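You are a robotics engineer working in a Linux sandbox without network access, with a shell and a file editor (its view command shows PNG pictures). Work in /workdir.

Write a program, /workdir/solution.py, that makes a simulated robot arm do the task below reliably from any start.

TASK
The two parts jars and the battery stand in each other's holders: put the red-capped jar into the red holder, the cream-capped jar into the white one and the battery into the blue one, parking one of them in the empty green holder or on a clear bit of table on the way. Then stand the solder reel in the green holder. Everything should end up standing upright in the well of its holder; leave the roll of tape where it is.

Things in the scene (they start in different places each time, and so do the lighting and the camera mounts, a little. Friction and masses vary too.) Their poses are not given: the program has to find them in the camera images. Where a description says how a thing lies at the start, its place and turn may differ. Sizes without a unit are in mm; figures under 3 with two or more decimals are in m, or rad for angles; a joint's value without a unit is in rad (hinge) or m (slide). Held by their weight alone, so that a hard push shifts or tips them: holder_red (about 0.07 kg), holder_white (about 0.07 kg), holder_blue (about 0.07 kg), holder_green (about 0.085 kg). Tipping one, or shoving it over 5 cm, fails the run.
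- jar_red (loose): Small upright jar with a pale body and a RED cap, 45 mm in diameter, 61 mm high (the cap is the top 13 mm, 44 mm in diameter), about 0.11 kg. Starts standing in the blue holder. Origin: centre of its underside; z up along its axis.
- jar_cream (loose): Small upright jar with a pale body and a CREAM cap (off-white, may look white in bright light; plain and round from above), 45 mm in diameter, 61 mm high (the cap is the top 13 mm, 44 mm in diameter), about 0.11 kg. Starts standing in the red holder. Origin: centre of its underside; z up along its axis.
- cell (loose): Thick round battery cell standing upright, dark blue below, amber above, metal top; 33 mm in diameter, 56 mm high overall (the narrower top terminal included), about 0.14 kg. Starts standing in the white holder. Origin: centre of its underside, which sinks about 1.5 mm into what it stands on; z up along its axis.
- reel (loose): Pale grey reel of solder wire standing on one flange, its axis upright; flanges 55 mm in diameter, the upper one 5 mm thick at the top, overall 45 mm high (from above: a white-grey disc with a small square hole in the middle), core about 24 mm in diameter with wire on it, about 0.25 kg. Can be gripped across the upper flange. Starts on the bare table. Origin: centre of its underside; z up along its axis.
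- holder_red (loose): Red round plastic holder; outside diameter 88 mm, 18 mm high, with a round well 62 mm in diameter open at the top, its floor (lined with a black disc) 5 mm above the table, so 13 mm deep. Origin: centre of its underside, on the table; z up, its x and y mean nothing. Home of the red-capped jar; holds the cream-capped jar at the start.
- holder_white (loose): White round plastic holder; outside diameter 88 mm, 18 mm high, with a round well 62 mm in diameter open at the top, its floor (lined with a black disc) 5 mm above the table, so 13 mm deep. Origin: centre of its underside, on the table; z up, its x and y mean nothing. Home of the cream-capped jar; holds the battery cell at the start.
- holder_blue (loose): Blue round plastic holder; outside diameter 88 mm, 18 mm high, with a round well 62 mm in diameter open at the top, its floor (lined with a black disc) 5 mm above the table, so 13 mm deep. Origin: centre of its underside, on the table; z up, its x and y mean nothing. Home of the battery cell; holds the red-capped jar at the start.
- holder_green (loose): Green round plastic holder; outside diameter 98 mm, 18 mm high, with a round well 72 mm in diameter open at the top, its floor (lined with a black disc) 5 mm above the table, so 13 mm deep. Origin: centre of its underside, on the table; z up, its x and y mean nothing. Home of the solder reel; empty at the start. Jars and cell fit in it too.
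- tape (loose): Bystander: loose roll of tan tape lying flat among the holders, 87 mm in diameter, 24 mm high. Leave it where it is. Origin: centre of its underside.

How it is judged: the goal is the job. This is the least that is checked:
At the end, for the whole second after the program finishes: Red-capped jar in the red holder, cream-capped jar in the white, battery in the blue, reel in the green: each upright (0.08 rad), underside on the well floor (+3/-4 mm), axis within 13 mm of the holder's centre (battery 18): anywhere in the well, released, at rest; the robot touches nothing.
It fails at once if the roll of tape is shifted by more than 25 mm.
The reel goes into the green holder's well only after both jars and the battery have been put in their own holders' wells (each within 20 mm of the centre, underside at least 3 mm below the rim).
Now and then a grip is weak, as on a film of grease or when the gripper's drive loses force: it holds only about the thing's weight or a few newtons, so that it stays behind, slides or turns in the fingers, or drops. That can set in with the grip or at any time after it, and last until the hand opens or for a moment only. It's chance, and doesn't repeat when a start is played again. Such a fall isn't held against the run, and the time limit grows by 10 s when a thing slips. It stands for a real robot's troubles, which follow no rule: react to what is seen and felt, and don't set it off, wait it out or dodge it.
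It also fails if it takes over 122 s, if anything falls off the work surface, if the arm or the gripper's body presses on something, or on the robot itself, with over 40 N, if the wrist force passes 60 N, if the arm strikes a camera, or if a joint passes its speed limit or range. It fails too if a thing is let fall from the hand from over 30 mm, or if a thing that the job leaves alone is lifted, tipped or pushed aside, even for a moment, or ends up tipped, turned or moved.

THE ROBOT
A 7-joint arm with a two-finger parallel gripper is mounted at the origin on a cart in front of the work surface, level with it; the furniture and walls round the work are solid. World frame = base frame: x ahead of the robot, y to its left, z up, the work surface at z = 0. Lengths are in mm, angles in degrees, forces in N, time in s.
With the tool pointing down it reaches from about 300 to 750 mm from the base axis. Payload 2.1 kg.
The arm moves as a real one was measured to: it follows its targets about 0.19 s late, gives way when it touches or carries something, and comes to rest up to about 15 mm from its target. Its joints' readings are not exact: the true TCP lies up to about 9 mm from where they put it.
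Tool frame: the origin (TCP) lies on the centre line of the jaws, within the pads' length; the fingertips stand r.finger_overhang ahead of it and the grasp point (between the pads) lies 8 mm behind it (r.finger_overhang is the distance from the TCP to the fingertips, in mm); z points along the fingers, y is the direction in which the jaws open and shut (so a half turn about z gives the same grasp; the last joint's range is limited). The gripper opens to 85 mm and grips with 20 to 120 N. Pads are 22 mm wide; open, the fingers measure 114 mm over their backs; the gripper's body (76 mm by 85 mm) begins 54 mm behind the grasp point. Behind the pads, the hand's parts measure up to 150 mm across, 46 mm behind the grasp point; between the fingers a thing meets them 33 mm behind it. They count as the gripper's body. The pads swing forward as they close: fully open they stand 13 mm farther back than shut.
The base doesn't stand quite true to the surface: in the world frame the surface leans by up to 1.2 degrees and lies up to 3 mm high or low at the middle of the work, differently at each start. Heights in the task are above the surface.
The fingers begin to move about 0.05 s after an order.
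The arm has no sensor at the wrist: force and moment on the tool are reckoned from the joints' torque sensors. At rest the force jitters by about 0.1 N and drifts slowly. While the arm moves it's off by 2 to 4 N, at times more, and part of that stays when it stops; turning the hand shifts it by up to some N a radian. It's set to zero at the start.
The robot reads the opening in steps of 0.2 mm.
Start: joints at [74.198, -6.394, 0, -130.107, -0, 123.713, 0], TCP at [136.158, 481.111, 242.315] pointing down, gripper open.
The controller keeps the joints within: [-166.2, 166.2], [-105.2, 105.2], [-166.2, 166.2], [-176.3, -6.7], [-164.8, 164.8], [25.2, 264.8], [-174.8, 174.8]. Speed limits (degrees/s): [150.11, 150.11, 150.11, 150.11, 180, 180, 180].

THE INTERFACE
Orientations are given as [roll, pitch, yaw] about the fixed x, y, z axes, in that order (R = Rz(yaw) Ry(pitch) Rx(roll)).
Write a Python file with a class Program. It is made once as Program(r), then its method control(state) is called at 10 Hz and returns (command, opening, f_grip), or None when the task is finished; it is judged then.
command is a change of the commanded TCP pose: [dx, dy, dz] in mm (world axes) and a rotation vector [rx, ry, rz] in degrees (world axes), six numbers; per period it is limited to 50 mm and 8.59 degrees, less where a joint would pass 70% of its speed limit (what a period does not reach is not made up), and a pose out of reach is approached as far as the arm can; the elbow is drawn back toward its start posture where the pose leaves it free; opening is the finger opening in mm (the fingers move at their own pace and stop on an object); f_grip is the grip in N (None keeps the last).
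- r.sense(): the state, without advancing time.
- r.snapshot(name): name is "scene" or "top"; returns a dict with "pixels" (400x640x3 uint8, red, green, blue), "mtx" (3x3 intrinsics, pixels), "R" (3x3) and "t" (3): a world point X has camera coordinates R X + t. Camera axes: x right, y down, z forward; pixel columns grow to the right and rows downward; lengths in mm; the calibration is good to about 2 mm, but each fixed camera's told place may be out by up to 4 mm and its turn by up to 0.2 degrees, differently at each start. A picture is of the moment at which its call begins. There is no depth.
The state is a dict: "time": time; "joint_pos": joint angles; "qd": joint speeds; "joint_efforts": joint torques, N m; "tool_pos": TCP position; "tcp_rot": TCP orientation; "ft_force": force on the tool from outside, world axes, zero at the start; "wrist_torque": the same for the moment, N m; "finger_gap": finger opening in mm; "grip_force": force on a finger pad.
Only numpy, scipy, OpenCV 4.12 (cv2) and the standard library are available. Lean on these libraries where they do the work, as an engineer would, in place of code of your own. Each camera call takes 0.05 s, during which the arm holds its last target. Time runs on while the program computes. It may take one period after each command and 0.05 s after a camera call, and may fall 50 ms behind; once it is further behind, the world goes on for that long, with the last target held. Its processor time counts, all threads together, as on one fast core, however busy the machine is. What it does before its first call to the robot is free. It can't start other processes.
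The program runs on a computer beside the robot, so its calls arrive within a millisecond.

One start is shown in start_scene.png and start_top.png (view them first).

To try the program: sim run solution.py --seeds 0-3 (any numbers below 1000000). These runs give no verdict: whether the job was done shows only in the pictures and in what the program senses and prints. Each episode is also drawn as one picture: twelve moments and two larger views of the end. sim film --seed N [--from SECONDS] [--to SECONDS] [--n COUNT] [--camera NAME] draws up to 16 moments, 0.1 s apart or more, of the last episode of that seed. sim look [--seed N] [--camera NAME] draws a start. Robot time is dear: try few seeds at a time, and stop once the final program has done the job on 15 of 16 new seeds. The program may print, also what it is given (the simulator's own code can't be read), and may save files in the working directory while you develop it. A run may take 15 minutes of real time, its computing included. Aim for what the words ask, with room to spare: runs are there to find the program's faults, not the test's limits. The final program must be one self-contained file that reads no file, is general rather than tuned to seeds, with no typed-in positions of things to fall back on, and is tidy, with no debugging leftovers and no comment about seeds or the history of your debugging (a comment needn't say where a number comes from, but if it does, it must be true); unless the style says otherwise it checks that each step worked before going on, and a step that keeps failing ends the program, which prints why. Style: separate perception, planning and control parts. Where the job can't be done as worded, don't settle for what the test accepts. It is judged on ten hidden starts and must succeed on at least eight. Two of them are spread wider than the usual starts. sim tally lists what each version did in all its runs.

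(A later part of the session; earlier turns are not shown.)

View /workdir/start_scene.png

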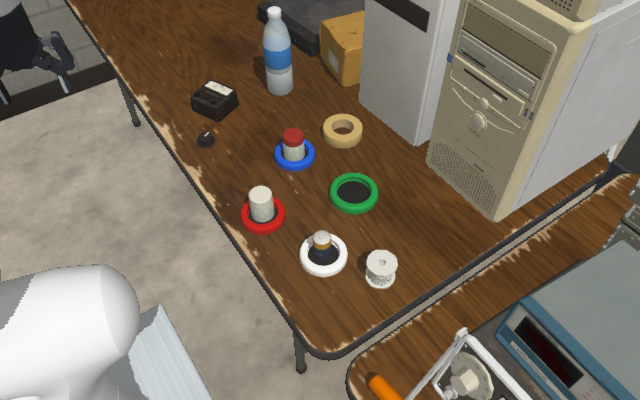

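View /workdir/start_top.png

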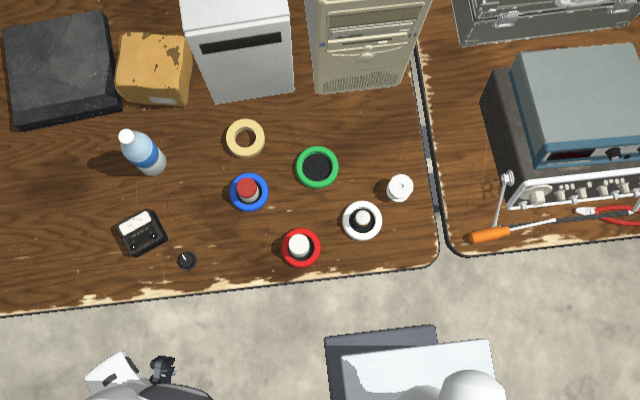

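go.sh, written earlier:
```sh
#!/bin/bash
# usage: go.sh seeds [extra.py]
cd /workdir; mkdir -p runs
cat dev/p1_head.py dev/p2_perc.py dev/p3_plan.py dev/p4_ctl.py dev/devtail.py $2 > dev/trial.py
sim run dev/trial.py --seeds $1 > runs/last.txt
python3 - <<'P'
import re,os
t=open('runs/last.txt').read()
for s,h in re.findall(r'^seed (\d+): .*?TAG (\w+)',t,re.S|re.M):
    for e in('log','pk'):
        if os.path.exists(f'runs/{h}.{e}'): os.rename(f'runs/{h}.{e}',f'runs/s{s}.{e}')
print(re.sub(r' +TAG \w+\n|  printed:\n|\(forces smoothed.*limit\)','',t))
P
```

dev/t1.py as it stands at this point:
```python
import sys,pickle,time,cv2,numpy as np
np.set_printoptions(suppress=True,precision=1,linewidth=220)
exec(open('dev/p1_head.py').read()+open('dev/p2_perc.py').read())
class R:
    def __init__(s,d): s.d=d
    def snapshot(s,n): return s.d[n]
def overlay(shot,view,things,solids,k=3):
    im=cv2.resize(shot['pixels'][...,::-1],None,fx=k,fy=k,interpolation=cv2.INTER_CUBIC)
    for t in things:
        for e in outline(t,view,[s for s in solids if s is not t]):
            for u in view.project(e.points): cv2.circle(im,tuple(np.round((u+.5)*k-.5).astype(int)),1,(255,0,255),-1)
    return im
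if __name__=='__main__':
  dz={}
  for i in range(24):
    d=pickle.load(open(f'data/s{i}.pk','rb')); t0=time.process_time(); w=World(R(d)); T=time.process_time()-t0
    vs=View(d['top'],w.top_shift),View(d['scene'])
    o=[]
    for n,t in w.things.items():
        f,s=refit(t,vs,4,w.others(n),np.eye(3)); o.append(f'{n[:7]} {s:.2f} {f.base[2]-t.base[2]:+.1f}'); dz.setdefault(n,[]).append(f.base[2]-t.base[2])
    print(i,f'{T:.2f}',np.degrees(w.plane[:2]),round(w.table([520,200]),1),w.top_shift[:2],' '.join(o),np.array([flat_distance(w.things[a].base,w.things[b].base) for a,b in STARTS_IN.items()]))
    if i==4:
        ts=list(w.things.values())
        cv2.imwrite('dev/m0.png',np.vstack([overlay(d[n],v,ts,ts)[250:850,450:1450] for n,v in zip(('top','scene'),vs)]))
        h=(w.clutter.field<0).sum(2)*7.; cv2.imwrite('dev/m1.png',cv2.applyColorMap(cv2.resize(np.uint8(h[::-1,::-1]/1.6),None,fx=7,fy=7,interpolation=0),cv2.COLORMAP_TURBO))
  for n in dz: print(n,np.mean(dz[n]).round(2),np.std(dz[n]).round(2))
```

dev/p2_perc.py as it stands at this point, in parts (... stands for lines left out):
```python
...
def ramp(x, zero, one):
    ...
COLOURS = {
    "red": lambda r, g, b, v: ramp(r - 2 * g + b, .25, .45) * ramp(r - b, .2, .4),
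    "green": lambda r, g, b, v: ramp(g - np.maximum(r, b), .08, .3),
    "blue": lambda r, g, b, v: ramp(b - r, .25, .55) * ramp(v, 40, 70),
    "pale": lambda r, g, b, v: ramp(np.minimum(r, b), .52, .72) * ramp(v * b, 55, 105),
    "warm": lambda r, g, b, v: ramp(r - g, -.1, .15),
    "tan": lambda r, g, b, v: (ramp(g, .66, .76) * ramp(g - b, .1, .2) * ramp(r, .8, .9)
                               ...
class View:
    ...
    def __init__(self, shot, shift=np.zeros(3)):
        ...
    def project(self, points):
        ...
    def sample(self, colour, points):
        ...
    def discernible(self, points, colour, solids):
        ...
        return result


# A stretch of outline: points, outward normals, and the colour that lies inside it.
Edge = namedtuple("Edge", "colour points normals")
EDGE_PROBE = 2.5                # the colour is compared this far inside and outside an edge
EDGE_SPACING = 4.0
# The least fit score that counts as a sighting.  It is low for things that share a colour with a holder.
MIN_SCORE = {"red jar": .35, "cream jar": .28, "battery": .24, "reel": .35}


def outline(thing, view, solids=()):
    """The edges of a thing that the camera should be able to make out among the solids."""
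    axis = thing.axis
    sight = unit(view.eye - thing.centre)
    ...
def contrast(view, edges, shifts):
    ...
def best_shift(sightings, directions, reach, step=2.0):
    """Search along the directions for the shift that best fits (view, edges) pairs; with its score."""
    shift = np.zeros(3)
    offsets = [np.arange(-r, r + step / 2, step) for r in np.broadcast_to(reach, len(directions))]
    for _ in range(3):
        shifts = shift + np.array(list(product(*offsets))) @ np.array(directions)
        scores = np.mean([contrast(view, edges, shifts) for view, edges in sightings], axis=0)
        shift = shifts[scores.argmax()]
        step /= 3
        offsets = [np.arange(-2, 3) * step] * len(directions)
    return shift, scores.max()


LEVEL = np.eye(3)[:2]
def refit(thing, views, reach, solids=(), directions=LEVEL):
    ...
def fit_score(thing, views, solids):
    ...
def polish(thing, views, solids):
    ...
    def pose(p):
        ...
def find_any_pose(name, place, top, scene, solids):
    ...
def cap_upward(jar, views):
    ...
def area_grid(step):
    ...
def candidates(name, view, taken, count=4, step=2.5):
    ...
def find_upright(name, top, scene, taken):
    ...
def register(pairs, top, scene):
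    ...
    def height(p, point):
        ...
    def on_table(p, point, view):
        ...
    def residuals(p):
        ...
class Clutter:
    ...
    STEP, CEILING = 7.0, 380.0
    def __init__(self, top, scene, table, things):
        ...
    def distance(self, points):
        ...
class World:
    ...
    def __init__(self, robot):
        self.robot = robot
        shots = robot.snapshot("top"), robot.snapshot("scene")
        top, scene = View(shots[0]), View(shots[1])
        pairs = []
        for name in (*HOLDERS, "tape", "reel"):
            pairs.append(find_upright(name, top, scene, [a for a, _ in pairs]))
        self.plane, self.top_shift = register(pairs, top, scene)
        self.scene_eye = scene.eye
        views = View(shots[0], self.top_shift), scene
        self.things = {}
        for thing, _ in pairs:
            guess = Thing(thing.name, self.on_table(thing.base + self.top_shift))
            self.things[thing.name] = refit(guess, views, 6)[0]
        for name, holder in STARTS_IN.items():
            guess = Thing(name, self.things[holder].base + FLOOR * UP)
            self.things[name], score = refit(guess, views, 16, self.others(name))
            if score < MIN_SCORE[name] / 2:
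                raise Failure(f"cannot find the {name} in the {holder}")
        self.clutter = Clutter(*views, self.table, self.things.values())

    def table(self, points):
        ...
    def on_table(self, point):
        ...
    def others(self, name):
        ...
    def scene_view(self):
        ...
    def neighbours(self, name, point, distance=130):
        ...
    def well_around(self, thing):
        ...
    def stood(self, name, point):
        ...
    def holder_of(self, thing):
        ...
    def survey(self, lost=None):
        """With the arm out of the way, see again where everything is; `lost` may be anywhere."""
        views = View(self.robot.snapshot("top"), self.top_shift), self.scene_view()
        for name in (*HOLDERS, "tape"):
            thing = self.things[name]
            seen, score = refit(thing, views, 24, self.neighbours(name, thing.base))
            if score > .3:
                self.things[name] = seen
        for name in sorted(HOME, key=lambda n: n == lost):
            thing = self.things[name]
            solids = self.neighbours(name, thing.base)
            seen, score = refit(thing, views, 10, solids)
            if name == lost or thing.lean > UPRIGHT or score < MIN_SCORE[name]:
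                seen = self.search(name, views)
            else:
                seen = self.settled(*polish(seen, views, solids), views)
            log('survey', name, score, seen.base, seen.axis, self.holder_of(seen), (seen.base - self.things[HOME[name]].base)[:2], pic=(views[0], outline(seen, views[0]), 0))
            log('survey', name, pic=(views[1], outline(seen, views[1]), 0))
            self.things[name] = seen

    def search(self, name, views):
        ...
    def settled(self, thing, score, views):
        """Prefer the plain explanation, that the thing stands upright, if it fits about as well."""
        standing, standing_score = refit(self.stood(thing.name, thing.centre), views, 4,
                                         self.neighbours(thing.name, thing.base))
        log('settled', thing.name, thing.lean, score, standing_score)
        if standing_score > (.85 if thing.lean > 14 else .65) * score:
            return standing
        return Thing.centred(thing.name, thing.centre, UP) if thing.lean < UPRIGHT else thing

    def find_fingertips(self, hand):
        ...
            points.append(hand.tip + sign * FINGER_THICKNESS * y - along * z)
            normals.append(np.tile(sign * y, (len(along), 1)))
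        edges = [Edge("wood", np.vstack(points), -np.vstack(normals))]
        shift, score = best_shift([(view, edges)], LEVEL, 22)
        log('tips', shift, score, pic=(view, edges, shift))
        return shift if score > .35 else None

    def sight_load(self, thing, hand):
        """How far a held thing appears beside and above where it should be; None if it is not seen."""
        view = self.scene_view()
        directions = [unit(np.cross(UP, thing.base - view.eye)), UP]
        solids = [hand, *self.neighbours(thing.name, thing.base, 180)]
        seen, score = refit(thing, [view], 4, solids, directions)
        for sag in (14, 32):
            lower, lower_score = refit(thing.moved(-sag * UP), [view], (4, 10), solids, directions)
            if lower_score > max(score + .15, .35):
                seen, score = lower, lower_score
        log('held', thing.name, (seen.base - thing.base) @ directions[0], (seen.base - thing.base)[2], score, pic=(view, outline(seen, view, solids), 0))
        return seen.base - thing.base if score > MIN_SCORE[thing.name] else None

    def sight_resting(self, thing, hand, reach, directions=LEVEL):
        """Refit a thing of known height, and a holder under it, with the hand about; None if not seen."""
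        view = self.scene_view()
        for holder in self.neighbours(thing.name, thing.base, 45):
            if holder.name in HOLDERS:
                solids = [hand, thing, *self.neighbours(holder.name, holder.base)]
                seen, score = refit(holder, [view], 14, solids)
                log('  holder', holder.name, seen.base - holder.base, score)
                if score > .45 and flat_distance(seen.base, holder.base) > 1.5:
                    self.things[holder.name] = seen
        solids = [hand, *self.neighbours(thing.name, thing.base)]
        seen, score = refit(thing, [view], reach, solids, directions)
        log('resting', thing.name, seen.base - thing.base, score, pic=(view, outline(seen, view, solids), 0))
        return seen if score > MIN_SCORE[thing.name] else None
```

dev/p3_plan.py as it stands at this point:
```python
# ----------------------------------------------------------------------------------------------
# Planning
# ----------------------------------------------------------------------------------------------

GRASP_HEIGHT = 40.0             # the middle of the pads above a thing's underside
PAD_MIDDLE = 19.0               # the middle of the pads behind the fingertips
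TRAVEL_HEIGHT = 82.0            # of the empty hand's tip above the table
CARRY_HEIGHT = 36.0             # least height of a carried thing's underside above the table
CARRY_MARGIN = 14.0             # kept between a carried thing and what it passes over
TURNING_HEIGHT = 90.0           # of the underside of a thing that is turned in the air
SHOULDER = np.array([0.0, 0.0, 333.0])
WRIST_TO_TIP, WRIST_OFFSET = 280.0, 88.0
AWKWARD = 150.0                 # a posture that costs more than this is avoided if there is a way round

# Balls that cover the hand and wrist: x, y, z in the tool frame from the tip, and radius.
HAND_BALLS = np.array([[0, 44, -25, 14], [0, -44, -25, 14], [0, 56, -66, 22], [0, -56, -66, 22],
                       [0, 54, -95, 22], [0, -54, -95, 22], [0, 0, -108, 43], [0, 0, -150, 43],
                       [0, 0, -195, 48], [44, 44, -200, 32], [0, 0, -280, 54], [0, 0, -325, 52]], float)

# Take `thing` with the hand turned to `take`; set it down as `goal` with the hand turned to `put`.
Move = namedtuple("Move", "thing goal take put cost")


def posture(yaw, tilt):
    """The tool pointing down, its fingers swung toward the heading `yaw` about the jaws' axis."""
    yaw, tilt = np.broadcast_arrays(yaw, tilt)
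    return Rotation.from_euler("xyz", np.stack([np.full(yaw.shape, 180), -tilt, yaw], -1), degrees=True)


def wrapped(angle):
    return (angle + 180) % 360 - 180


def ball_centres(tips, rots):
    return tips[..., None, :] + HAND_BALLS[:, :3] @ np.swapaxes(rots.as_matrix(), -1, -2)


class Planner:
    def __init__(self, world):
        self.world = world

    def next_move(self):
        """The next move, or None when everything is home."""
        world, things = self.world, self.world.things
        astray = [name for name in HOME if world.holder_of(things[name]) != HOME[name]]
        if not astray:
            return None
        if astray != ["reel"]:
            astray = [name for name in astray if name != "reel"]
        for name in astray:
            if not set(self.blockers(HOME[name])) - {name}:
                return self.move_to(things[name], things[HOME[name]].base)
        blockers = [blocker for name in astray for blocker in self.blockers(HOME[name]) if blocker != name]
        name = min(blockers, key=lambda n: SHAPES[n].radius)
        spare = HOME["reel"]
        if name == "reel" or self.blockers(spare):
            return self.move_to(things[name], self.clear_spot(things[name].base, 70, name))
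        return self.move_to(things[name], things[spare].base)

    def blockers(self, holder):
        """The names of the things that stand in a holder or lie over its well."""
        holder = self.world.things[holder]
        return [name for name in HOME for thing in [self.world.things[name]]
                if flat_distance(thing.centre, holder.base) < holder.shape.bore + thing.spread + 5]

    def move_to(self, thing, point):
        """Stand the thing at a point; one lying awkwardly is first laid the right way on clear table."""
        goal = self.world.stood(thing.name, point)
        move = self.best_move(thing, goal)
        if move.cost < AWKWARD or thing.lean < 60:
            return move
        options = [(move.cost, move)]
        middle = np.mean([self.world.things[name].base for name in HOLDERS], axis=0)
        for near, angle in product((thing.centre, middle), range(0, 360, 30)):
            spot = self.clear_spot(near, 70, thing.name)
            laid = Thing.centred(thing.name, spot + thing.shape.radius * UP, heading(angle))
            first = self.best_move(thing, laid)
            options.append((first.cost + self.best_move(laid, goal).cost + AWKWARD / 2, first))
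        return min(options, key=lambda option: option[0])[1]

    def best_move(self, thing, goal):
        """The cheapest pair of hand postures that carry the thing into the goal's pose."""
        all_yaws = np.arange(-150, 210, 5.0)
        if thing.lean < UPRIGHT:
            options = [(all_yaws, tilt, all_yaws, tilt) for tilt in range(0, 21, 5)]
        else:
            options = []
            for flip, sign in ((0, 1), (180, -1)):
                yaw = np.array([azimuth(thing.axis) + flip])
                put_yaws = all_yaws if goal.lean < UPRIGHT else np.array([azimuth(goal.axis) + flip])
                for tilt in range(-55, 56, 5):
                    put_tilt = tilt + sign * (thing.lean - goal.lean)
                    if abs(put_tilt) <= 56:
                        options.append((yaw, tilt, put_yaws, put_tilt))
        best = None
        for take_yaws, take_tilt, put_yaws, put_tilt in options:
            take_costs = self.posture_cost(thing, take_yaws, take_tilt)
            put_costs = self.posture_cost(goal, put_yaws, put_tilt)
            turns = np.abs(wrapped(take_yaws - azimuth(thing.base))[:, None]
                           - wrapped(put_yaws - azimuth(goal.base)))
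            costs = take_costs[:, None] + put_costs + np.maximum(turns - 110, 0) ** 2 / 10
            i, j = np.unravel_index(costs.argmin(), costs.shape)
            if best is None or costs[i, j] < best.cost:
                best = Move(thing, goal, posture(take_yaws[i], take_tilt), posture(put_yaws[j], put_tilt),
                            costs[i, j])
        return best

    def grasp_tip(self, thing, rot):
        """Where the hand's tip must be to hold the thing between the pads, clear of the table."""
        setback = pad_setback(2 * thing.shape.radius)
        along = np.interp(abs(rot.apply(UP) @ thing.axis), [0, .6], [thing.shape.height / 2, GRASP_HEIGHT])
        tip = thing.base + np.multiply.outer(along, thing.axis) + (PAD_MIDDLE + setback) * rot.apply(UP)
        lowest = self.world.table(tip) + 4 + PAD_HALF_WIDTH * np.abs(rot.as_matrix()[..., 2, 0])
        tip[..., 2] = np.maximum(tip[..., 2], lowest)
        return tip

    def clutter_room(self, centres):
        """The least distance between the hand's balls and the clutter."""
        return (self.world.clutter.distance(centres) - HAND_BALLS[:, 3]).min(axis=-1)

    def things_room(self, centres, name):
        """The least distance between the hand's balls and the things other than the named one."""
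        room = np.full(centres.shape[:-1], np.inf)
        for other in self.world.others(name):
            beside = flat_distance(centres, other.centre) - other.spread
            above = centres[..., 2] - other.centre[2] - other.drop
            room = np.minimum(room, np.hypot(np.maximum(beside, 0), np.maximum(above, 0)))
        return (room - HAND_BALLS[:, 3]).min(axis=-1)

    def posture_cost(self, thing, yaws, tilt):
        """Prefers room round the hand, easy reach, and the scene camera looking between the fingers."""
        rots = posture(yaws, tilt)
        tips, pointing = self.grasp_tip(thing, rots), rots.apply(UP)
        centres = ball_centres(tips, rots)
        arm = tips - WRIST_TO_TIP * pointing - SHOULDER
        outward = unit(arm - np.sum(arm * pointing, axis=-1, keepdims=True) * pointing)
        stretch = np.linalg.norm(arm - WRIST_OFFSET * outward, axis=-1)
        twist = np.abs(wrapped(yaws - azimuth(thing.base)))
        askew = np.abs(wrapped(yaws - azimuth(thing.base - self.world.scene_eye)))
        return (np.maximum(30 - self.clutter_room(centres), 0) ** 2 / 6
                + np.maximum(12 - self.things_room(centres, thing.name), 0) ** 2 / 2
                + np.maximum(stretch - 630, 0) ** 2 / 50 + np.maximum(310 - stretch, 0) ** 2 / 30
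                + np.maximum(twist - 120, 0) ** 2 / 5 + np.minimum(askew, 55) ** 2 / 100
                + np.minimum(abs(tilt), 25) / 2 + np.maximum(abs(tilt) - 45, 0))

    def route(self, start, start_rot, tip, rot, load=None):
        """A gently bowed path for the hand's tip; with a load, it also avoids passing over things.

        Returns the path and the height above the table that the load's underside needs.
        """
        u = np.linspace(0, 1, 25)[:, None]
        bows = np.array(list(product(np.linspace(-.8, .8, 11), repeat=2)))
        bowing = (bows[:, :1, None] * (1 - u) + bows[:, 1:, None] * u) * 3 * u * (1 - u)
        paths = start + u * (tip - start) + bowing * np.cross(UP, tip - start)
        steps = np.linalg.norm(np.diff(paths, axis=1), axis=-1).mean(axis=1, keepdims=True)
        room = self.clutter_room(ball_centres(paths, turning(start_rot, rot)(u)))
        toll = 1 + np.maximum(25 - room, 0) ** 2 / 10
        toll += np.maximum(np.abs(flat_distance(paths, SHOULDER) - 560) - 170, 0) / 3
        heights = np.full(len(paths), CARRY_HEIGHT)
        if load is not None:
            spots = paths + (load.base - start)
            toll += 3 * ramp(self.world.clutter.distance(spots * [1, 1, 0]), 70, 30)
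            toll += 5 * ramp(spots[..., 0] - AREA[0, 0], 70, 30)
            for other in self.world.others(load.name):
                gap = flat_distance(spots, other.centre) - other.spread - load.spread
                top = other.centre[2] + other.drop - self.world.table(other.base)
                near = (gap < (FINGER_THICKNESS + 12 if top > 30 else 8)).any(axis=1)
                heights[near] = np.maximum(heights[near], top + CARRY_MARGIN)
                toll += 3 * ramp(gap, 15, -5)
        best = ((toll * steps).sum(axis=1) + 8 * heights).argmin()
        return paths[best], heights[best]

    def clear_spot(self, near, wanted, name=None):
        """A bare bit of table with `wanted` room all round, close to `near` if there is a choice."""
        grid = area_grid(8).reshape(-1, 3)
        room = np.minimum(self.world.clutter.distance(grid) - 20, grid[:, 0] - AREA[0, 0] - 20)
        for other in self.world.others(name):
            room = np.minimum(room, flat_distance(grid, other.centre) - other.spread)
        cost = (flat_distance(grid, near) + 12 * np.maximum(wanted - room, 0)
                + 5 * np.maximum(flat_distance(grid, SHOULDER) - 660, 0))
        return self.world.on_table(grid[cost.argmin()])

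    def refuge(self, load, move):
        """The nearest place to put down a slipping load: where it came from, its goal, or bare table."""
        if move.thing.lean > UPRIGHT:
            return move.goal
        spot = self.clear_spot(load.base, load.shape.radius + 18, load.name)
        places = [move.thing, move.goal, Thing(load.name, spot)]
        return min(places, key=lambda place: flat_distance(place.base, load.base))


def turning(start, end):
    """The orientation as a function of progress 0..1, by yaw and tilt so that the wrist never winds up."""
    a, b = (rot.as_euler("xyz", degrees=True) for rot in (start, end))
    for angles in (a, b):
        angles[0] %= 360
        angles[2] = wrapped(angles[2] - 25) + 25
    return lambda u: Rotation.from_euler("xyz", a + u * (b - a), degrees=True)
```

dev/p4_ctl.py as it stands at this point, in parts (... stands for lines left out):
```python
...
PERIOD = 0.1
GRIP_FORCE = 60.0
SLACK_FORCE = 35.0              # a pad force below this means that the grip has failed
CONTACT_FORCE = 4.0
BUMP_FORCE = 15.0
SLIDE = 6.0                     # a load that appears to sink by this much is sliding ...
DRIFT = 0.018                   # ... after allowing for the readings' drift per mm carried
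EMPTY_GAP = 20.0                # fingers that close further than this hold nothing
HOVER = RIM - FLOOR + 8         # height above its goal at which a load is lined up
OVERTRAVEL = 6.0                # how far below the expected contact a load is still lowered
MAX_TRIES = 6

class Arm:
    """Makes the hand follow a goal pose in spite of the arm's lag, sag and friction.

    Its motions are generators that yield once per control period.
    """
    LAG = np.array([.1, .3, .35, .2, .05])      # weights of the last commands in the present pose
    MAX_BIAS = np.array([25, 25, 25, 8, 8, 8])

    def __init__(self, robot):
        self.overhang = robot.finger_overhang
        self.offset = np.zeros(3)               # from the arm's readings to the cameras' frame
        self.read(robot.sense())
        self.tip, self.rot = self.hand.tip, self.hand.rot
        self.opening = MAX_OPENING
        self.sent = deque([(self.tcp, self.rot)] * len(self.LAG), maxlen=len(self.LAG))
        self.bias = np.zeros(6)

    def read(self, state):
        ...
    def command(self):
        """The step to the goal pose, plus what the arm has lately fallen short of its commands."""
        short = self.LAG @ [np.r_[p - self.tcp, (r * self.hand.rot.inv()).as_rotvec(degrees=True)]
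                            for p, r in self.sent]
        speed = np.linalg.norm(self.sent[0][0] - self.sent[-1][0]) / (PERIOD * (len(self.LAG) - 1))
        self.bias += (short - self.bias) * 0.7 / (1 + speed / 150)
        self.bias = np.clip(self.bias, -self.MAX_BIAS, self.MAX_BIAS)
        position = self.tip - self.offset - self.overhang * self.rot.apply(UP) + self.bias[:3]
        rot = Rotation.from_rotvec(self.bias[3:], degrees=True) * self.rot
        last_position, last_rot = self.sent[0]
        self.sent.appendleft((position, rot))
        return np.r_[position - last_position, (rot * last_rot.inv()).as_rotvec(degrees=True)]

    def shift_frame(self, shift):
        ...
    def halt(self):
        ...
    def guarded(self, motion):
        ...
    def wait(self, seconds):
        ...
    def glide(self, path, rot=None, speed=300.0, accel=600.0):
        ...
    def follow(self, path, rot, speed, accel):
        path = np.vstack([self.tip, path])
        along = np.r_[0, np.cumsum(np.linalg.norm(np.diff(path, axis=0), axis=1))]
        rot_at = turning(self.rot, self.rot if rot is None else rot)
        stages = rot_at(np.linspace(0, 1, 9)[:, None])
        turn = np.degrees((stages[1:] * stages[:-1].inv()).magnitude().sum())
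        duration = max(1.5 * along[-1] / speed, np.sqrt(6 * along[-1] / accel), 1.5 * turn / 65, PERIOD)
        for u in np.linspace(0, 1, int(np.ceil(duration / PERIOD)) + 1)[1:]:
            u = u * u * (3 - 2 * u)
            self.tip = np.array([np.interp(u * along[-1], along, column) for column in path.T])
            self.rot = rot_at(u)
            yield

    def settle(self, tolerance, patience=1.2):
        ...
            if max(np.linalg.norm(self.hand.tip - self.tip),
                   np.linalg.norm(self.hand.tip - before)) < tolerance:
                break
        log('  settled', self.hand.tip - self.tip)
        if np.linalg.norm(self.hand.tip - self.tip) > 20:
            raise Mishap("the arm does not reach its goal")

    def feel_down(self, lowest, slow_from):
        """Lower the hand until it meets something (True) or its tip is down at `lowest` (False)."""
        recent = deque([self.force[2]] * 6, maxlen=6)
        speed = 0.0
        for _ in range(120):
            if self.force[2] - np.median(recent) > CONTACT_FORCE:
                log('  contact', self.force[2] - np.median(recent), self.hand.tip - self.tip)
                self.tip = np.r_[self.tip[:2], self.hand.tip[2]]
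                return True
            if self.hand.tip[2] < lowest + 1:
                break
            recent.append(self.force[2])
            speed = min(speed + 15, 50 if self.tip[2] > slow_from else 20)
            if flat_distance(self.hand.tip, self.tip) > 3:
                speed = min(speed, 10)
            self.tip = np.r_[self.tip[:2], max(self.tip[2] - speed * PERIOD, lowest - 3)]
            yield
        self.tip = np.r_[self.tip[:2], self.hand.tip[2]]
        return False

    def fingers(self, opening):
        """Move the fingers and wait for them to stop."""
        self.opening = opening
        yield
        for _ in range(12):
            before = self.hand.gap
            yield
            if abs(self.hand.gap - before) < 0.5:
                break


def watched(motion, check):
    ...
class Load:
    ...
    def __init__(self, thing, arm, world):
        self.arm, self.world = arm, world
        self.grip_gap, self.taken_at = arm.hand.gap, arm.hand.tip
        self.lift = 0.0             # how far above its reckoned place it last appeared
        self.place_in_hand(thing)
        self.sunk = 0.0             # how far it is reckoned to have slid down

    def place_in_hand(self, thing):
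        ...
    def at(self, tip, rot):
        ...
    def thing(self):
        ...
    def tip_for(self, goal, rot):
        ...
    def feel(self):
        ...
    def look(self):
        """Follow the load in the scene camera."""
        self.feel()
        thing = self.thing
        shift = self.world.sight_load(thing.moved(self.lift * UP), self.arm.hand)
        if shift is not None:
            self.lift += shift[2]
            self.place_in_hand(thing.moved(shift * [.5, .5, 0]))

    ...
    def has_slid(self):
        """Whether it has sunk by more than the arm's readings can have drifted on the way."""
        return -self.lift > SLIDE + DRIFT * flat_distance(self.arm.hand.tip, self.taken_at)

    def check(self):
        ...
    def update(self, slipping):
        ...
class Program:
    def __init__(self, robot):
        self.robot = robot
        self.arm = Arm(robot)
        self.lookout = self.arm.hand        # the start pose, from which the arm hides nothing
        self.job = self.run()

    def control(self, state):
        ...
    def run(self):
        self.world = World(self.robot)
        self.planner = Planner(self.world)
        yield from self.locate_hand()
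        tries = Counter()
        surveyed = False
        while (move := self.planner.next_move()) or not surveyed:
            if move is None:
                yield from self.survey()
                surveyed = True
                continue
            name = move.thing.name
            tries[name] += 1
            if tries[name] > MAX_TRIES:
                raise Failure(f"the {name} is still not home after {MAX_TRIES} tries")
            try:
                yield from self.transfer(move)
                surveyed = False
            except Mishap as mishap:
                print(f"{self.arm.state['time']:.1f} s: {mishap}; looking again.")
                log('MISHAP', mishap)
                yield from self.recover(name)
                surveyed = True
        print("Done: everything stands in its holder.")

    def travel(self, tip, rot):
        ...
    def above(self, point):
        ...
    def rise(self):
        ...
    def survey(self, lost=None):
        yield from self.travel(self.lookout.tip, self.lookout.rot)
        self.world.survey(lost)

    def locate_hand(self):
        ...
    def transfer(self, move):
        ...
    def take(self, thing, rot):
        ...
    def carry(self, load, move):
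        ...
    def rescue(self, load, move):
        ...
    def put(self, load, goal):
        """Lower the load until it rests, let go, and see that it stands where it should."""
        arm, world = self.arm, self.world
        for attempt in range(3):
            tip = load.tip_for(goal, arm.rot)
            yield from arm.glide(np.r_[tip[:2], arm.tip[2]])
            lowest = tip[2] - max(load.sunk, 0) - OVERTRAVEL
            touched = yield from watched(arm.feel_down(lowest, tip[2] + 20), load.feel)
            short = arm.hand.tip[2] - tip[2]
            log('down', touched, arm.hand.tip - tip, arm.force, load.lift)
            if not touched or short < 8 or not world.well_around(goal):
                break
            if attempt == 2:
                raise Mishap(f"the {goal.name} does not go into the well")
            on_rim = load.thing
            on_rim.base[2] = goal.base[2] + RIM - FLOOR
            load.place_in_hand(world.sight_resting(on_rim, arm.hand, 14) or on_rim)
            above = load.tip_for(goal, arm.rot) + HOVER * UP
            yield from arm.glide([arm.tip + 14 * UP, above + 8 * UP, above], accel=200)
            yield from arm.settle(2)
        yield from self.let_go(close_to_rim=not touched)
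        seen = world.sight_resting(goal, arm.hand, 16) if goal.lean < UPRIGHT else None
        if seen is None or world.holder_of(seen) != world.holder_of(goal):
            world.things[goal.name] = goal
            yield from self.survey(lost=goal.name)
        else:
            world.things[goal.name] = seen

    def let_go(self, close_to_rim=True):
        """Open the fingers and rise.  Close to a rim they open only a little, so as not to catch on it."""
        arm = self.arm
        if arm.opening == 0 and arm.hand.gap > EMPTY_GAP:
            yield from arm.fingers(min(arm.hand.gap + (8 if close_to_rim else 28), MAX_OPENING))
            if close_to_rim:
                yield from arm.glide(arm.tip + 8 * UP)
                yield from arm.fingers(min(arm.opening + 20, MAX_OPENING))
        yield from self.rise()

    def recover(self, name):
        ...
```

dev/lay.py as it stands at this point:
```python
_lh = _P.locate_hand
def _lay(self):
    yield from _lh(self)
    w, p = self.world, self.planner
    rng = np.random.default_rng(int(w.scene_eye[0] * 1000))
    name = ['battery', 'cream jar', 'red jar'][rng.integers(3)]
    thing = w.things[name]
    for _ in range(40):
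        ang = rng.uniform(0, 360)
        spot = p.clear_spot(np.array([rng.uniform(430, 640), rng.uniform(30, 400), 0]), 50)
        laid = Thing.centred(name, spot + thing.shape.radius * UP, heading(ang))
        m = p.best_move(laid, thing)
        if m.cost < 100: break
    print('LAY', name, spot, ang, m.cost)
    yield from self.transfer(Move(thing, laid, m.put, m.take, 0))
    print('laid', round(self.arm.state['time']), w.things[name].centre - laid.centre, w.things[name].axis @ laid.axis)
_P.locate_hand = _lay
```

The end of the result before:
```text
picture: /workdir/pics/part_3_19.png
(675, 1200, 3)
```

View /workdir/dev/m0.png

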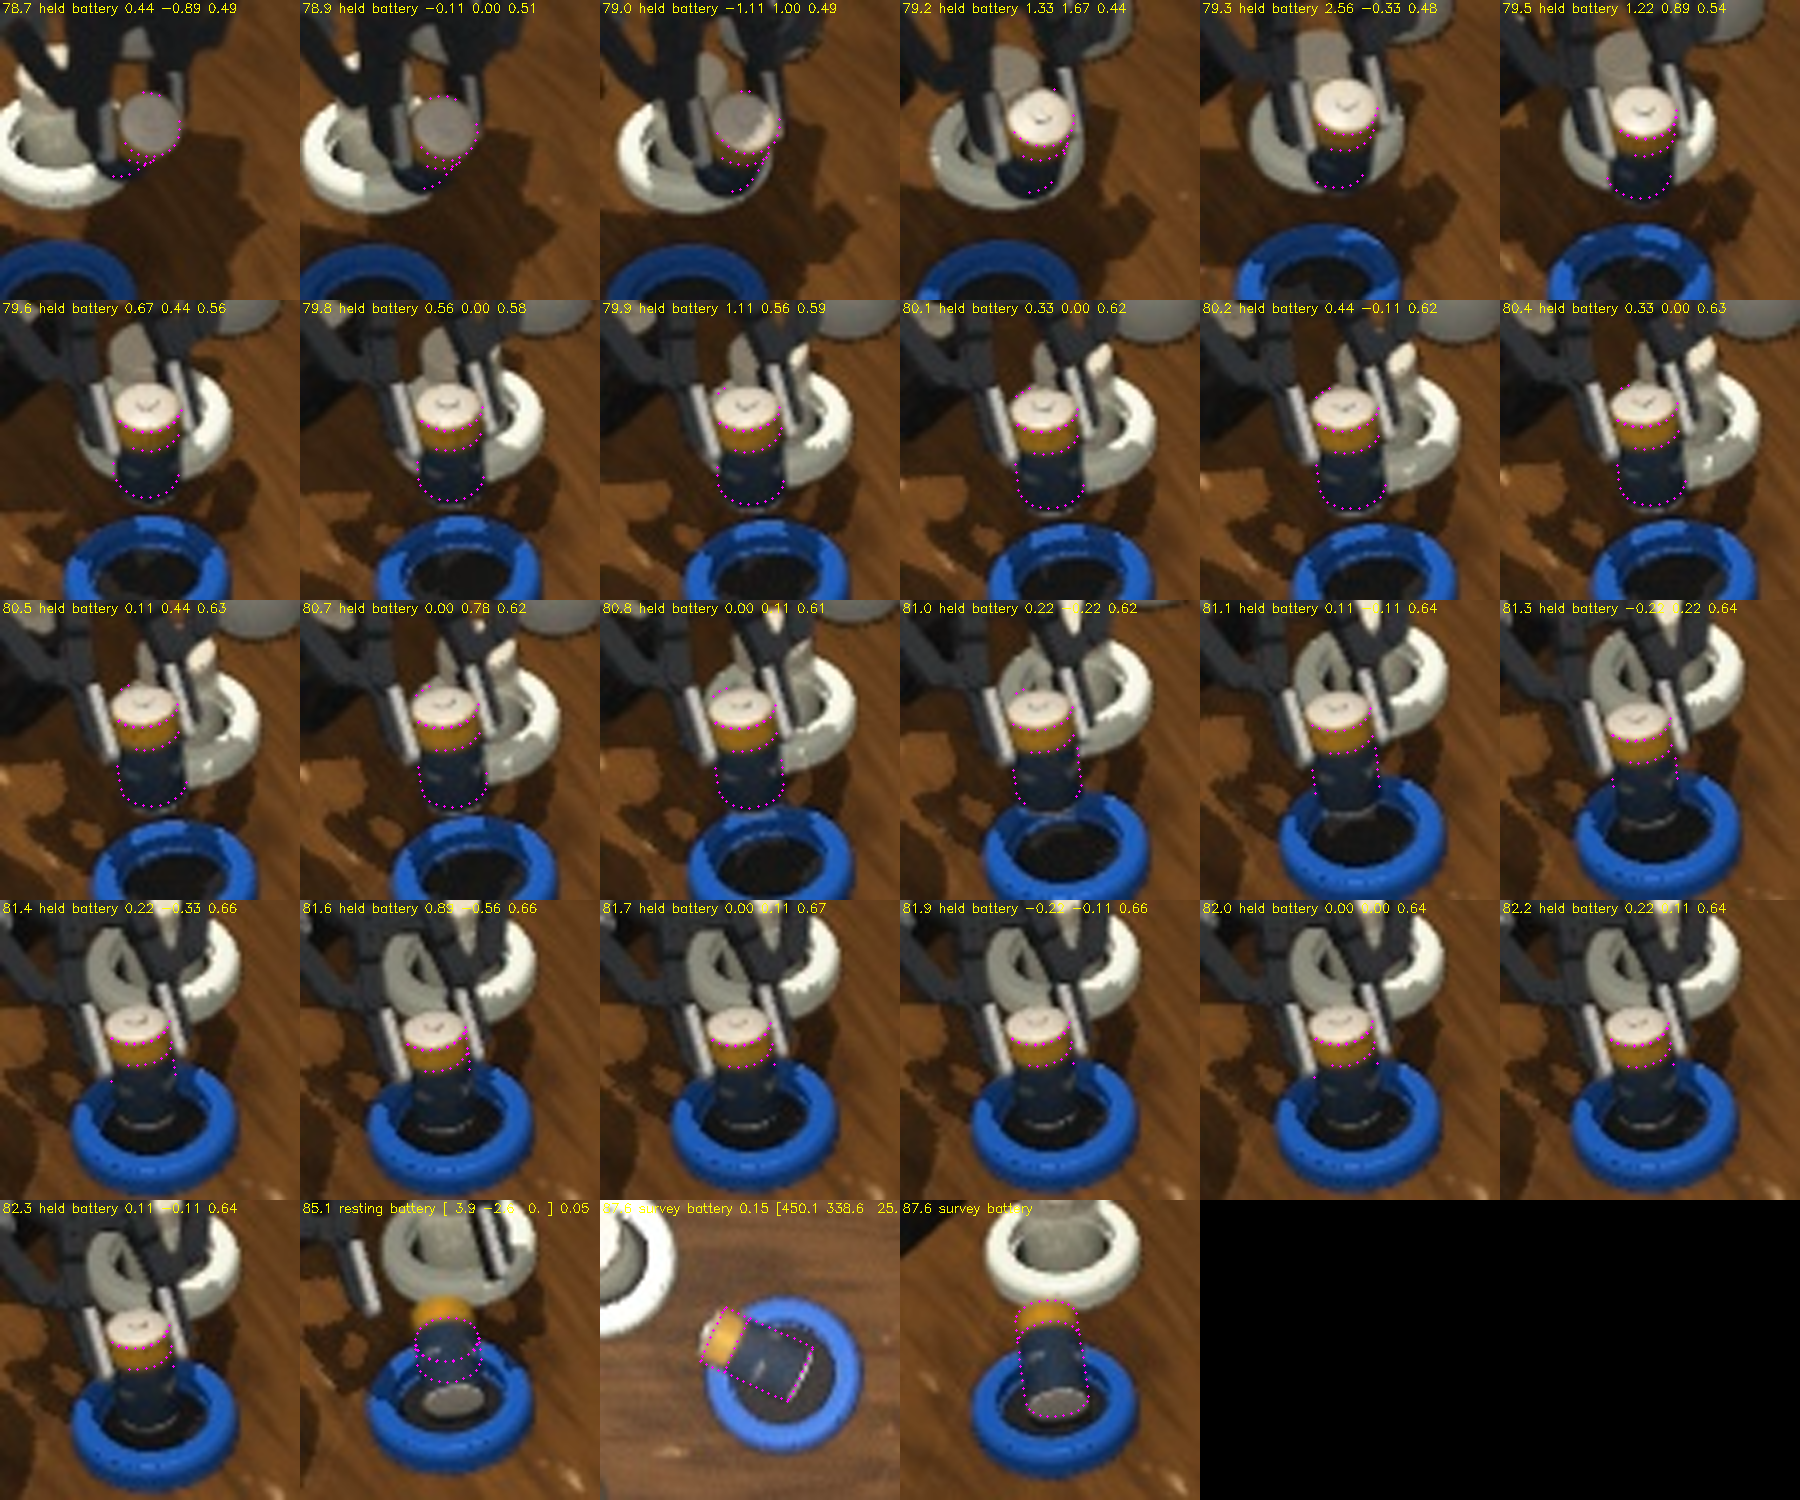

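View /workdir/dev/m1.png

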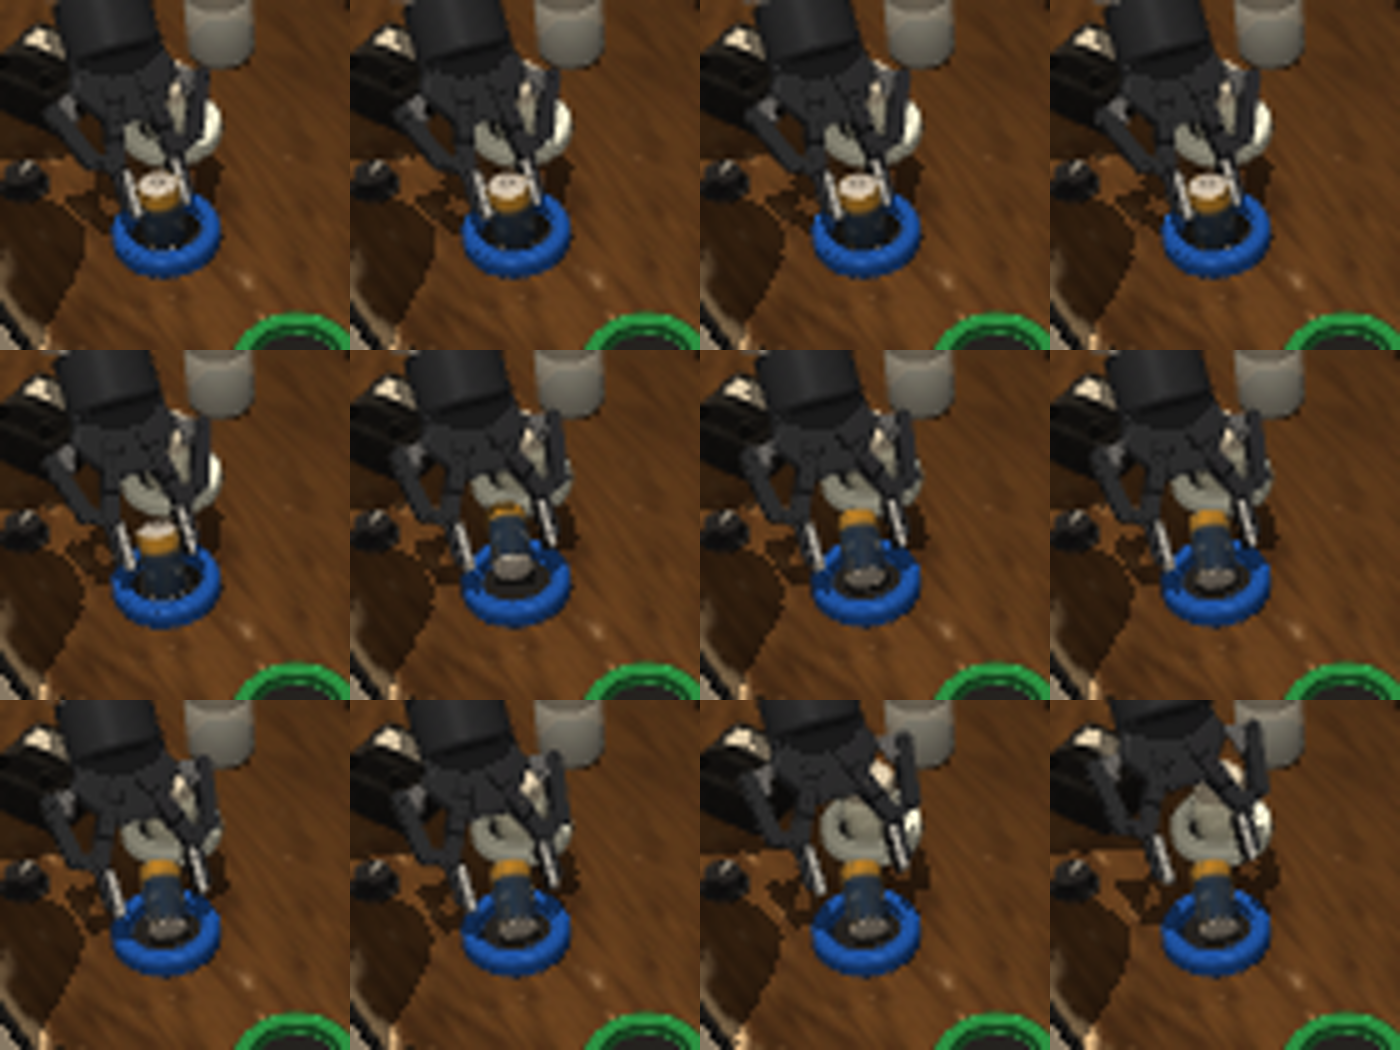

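```bash
cd /workdir; python3 - <<'E'
s=open('dev/p2_perc.py').read()
s=s.replace('''        return Thing.centred(thing.name, thing.centre, UP) if thing.lean < UPRIGHT else thing
''','''        if thing.lean > 78 and thing.centre[2] - self.table(thing.centre) < thing.shape.radius + 4:
            return Thing.centred(thing.name, self.on_table(thing.centre) + thing.shape.radius * UP,
                                 heading(azimuth(thing.axis)))
        return Thing.centred(thing.name, thing.centre, UP) if thing.lean < UPRIGHT else thing
''').replace('"""Prefer the plain explanation, that the thing stands upright, if it fits about as well."""','"""Prefer the plain explanations: that the thing stands upright, or lies flat on the table."""')
s=s.replace('''    def sight_load(self, thing, hand):
        """How far a held thing appears beside and above where it should be; None if it is not seen."""
''','''    def blind(self, tip, pointing):
        """Whether the hand leans so far toward the scene camera that the arm may hide its fingers."""
        return np.sum(pointing * unit((tip - self.scene_eye) * [1, 1, 0]), axis=-1) > .42

    def sight_load(self, thing, hand, sags):
        """How far a held thing appears beside and above where it should be; None if it is not seen.

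        It is also looked for lower down, by about each of the sags.
        """
        if self.blind(hand.tip, hand.rot.apply(UP)):
            return None
''').replace("for sag in (14, 32):","for sag in sags:")
s=s.replace('''with the hand about; None if not seen."""
''','''with the hand about; None if not seen."""
        if self.blind(hand.tip, hand.rot.apply(UP)):
            return None
''')
s=s.replace("return seen.base - thing.base if score > MIN_SCORE[thing.name] else None","return seen.base - thing.base if score > MIN_SCORE else None")
s=s.replace("MIN_SCORE[thing.name]","MIN_SCORE").replace("MIN_SCORE[name]","MIN_SCORE")
a=s.index("# The least fit score");b=s.index("\n",s.index("MIN_SCORE = {"))
s=s[:a]+"MIN_SCORE = 0.3                 # the least fit score that counts as a sighting"+s[b:]
open('dev/p2_perc.py','w').write(s)

s=open('dev/p3_plan.py').read()
s=s.replace('''        twist = np.abs''','''        straight_wrist = np.degrees(np.arcsin(pointing @ heading(azimuth(thing.base))))
        twist = np.abs''')
s=s.replace('''                + np.minimum(abs(tilt), 25) / 2''','''                + np.maximum(straight_wrist - 22, 0) ** 2 / 3 + 20 * self.world.blind(tips, pointing)
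                + np.minimum(abs(tilt), 25) / 2''')
s=s.replace('''        for name in astray:
            if not set''','''        for name in sorted(astray, key=lambda n: things[n].lean < UPRIGHT):
            if not set''')
open('dev/p3_plan.py','w').write(s)

s=open('dev/p4_ctl.py').read()
s=s.replace("np.array([25, 25, 25, 8, 8, 8])","np.array([70, 70, 70, 20, 20, 20])")
s=s.replace('''        self.bias = np.zeros(6)
''','''        self.bias = np.zeros(6)
        self.frozen = 0                         # periods for which the bias stays as it is
''')
s=s.replace('''        self.bias += (short - self.bias) * 0.7 / (1 + speed / 150)
        self.bias = np.clip(self.bias, -self.MAX_BIAS, self.MAX_BIAS)
''','''        if self.frozen:
            self.frozen -= 1
        else:
            self.bias = np.clip(self.bias + (short - self.bias) * 0.7 / (1 + speed / 150),
                                -self.MAX_BIAS, self.MAX_BIAS)
''')
a=s.index("    def feel_down(");b=s.index("    def fingers(")
s=s[:a]+'''    def feel_down(self, lowest, slow_from):
        """Lower the hand until it meets something (True) or its tip is down at `lowest` (False)."""
        forces = deque([self.force[2]] * 6, maxlen=16)
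        biases = deque([self.bias], maxlen=5)
        speed, touched = 0.0, False
        for _ in self.wait(8):
            touched = self.force[2] - np.median(forces) > CONTACT_FORCE
            if touched or self.hand.tip[2] < lowest + 1:
                break
            forces.append(self.force[2])
            biases.append(self.bias)
            speed = min(speed + 15, 50 if self.tip[2] > slow_from else 20)
            if flat_distance(self.hand.tip, self.tip) > 3:
                speed = min(speed, 10)
            self.tip = np.r_[self.tip[:2], max(self.tip[2] - speed * PERIOD, lowest - 3)]
            yield
        self.tip = np.r_[self.tip[:2], self.hand.tip[2]]
        if touched:
            log('  contact', self.force[2] - np.median(forces), self.hand.tip - self.tip, biases[0][2] - self.bias[2])
            self.bias, self.frozen = np.r_[self.bias[:2], biases[0][2], self.bias[3:]], len(self.LAG)
        return touched

'''+s[b:]
s=s.replace("1.5 * turn / 65, PERIOD)","1.5 * turn / turn_speed, PERIOD)").replace("        duration = max(","        turn_speed = 65 if stages.apply(UP)[:, 2].max() < -.9 else 48\n        duration = max(")
s=s.replace("        self.lift = 0.0             # how","        self.upright = thing.lean < UPRIGHT\n        self.lift = 0.0             # how")
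s=s.replace("thing.moved(self.lift * UP), self.arm.hand)","thing.moved(self.lift * UP), self.arm.hand,\n                                      (14, 32) if self.upright else ())")
s=s.replace("        return -self.lift > SLIDE + DRIFT * flat_distance(self.arm.hand.tip, self.taken_at)","        return self.upright and -self.lift > SLIDE + DRIFT * flat_distance(self.arm.hand.tip, self.taken_at)")
s=s.replace('''            if move is None:
                yield from self.survey()''','''            if not surveyed and (move is None or move.thing.lean > UPRIGHT):
                yield from self.survey()''')
s=s.replace('''                yield from self.transfer(move)
                surveyed = False
''','''                self.surveyed = False
                yield from self.transfer(move)
''').replace("                surveyed = True\n","").replace("        surveyed = False\n","").replace("not surveyed","not self.surveyed")
s=s.replace("        self.world.survey(lost)\n","        self.world.survey(lost)\n        self.surveyed = True\n")
s=s.replace("        self.job = self.run()","        self.surveyed = False               # whether both cameras have seen things since the last move\n        self.job = self.run()")
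s=s.replace('''            yield from arm.fingers(min(arm.hand.gap + (8 if close_to_rim else 28), MAX_OPENING))
            if close_to_rim:
                yield from arm.glide(arm.tip + 8 * UP)
                yield from arm.fingers(min(arm.opening + 20, MAX_OPENING))
''','''            gap = arm.hand.gap
            for slack in (1, 2, 4, 8):
                arm.opening = gap + slack
                yield
            if close_to_rim:
                yield from arm.glide(arm.tip + 8 * UP)
                yield from arm.wait(.2)
            yield from arm.fingers(min(gap + 28, MAX_OPENING))
''').replace('"""Open the fingers and rise.  Close to a rim they open only a little, so as not to catch on it."""','"""Open the fingers gently and rise.  Close to a rim they come up before they open wide."""')
s=s.replace('''        seen = world.sight_resting(goal, arm.hand, 16) if goal.lean < UPRIGHT else None
''','''        seen = world.sight_resting(goal, arm.hand, 16) if load.upright else None
''')
open('dev/p4_ctl.py','w').write(s)
s=open('dev/lay.py').read()
s=s.replace("    yield from self.transfer(Move(thing, laid, m.put, m.take, 0))","""    for _ in range(3):
        yield from self.transfer(Move(w.things[name], laid, m.put, m.take, 0))
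        if w.things[name].lean > 45: break
    if not self.surveyed: yield from self.survey(name)""").replace("m.cost < 100","m.cost < 70").replace("range(40)","range(15)")
open('dev/lay.py','w').write(s)
E
grep -n "surveyed" dev/p4_ctl.py; dev/go.sh 18-20 dev/lay.py; for s in 18 19 20; do echo == $s; grep -E 'MOVE|down|contact|warm|MISH|SLIP' runs/s$s.log | head -34; done
```

```text
230:        self.surveyed = False               # whether both cameras have seen things since the last move
249:        while (move := self.planner.next_move()) or not self.surveyed:
250:            if not self.surveyed and (move is None or move.thing.lean > UPRIGHT):
258:                self.surveyed = False
283:        self.surveyed = True
seed 18: stopped at 132.01 s: out of time (132.01 s, 10.0 s of it while the program computed)
  peaks : {'wrist_N': 7.25, 'joint_speed': 0.68}
    LAY cream jar [416.   44.   -1.9] 30.54426108642394 226.54732554020586
    13.4 s: the grip on the cream jar is slack; putting it down.
    29.6 s: the cream jar slides in the fingers; putting it down.
    laid 38 [139.5 -19.9   1.2] 0.9876185640176746
seed 19: ran (112.05 s, 8.8 s of it while the program computed)
  peaks : {'wrist_N': 7.77, 'joint_speed': 0.69}
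    LAY battery [560.  116.   -2.6] 259.7203355860075 346.29845095453624
    laid 30 [11.6 -5.6  0.1] 0.9996353147215311
    Done: everything stands in its holder.
seed 20: ran (109.57 s, 5.92 s of it while the program computed)
  peaks : {'wrist_N': 7.54, 'joint_speed': 0.57}
    LAY red jar [552.  356.   -0.3] 157.20911595823836 65.67102161286184
    laid 30 [-3.8  0.3 -0. ] 0.999415753207285
    Done: everything stands in its holder.
seed 18 drawn, picture: /workdir/pics/film_49_18.png
seed 19 drawn, picture: /workdir/pics/film_49_19.png
seed 20 drawn, picture: /workdir/pics/film_49_20.png
3 run

== 18
6.4   contact 5.79 [ 0.4 -0.1  0. ] 1.97
7.8 MOVE cream jar [629.9  26.4   5.1] [389.7  28.5  20.6] [-55.  65.] [35.  30.5] 0
13.4 SLIP the grip on the cream jar is slack
14.5 down False [-1.9  0.3 -5. ] [1.7 0.6 3.4] 0.00
19.7 MOVE cream jar [634.5  26.1   5.1] [389.7  28.5  20.6] [-55.  65.] [35.  30.5] 0
29.6 SLIP the cream jar slides in the fingers
33.3   contact 5.00 [1.7 0.3 0. ] 2.52
33.3 down True [1.7 0.3 5.5] [-0.8  0.5  5. ] 0.00
38.2 warmth -0.09
38.2 MOVE red jar [509.   72.1   4.3] [636.6  27.1   5.2] [ -5. -65.] [-5. 30.] 35.70
53.8   contact 5.47 [1.9 0.1 0. ] 3.78
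53.8 down True [ 1.9  0.1 -0.5] [-0.5 -0.8  4.5] 0.00
55.5 MOVE battery [511.5 303.    6.7] [637.3 329.9   8.2] [-5. 60.] [-5. 50.] 5.13
65.3   contact 4.30 [1.4 0.9 0. ] 1.42
65.3 down True [1.4 0.9 1.5] [-0.9  0.4  4.2] 0.00
70.9 warmth -0.09
70.9 MOVE cream jar [532.3   4.5  21.8] [560.8 153.6  23.6] [-15.   39.6] [-15.  60.] 99.72
80.2   contact 5.15 [0.4 0.6 0. ] 1.38
89.4   contact 4.46 [1.6 1.2 0. ] 5.08
89.4 down True [ 1.6  1.2 -4.6] [-0.1  0.8  4.7] 0.00
93.7 warmth -0.56
93.7 MOVE cream jar [559.5 155.3  35.6] [560.8 153.6  23.6] [10.  60.5] [-3.6 60. ] 9.93
109.3   contact 4.71 [-0.2  0.2  0. ] 0.38
109.3 down True [-0.2  0.2  7.9] [-1.2 -0.3  4.4] 0.00
113.6 warmth 0.05
113.6 MOVE cream jar [562.3 157.6  23.6] [513.1 300.    6.7] [35.  57.3] [-55. -35.] 99.34
== 19
6.1   contact 4.18 [0.5 0.1 0. ] 1.20
7.5 MOVE battery [521.4 457.    5.6] [564.9 142.8  13.9] [ 45. 165.] [-45.   79.7] 0
25.1   contact 5.73 [ 0.2 -0.2  0. ] 2.28
25.1 down True [ 0.2 -0.2  4.4] [-1.6  0.1  3.7] 0.00
29.6 MOVE cream jar [653.8 103.    3.2] [520.1 457.2   5.6] [-15.  35.] [-15.  75.] 16.91
46.7   contact 4.09 [1.  1.2 0. ] 4.87
46.7 down True [ 1.   1.2 -3.6] [-0.   1.   3.4] 0.00
48.4 MOVE red jar [451.2 348.2   3.7] [651.1  97.7   3.2] [-15.  65.] [-15.  35.] 15.31
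61.5   contact 5.03 [0.7 0.1 0. ] 3.15
61.5 down True [0.7 0.1 2. ] [-0.5  0.3  4. ] 0.00
67.4 MOVE battery [576.2 137.4  14. ] [450.1 350.8   3.8] [-45.   80.9] [45. 80.] 186.23
86.5 down False [-1.6 -1.  -5.6] [ 1.6  0.1 -2.9] 0.00
91.0 MOVE reel [555.4  22.9  -3.6] [462.6 175.2   2. ] [ 0. 40.] [ 0. 55.] 0.06
106.1   contact 5.04 [1.  0.2 0. ] 1.90
106.1 down True [ 1.   0.2 -1. ] [-0.5  1.1  2.1] 0.00
== 20
6.6   contact 19.44 [ 0.1 -0.2  0. ] 1.00
7.9 MOVE red jar [561.2  40.1   7.3] [580.1 344.2  22.2] [45. 60.] [-45.  -22.8] 0
24.9   contact 4.79 [2.2 1.1 0. ] 5.19
24.9 down True [ 2.2  1.1 -2.9] [ 0.6 -1.5  6.2] 0.00
30.2 MOVE battery [656.3 119.4   7.8] [558.3  37.3   7.3] [-10.  20.] [-10.  40.] 13.81
44.7   contact 4.15 [1.1 0.3 0. ] 0.58
44.7 down True [1.1 0.3 0.1] [0.5 0.2 4.5] 0.00
46.5 MOVE cream jar [445.9 121.2   5.2] [658.4 120.4   7.9] [-15.  55.] [-15.  35.] 15.20
57.1   contact 5.23 [1.8 0.4 0. ] 3.47
57.1 down True [ 1.8  0.4 -1.1] [ 0.5 -0.1  5.7] 0.00
61.8 MOVE red jar [576.1 343.5  22.1] [447.4 123.4   5.2] [-45.  -24.9] [45. 55.] 56.05
83.2   contact 4.89 [-1.1 -0.2  0. ] -0.93
83.2 down True [-1.1 -0.2  3. ] [0.5 0.5 2.4] 0.00
87.6 MOVE reel [433.1 -41.8   1.4] [549.9 255.2   5.4] [ 0. 70.] [ 0. 55.] 11.72
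103.6   contact 4.28 [0.6 0.2 0. ] 3.84
103.6 down True [ 0.6  0.2 -2.8] [ 1.1 -1.1  2.3] 0.00
```

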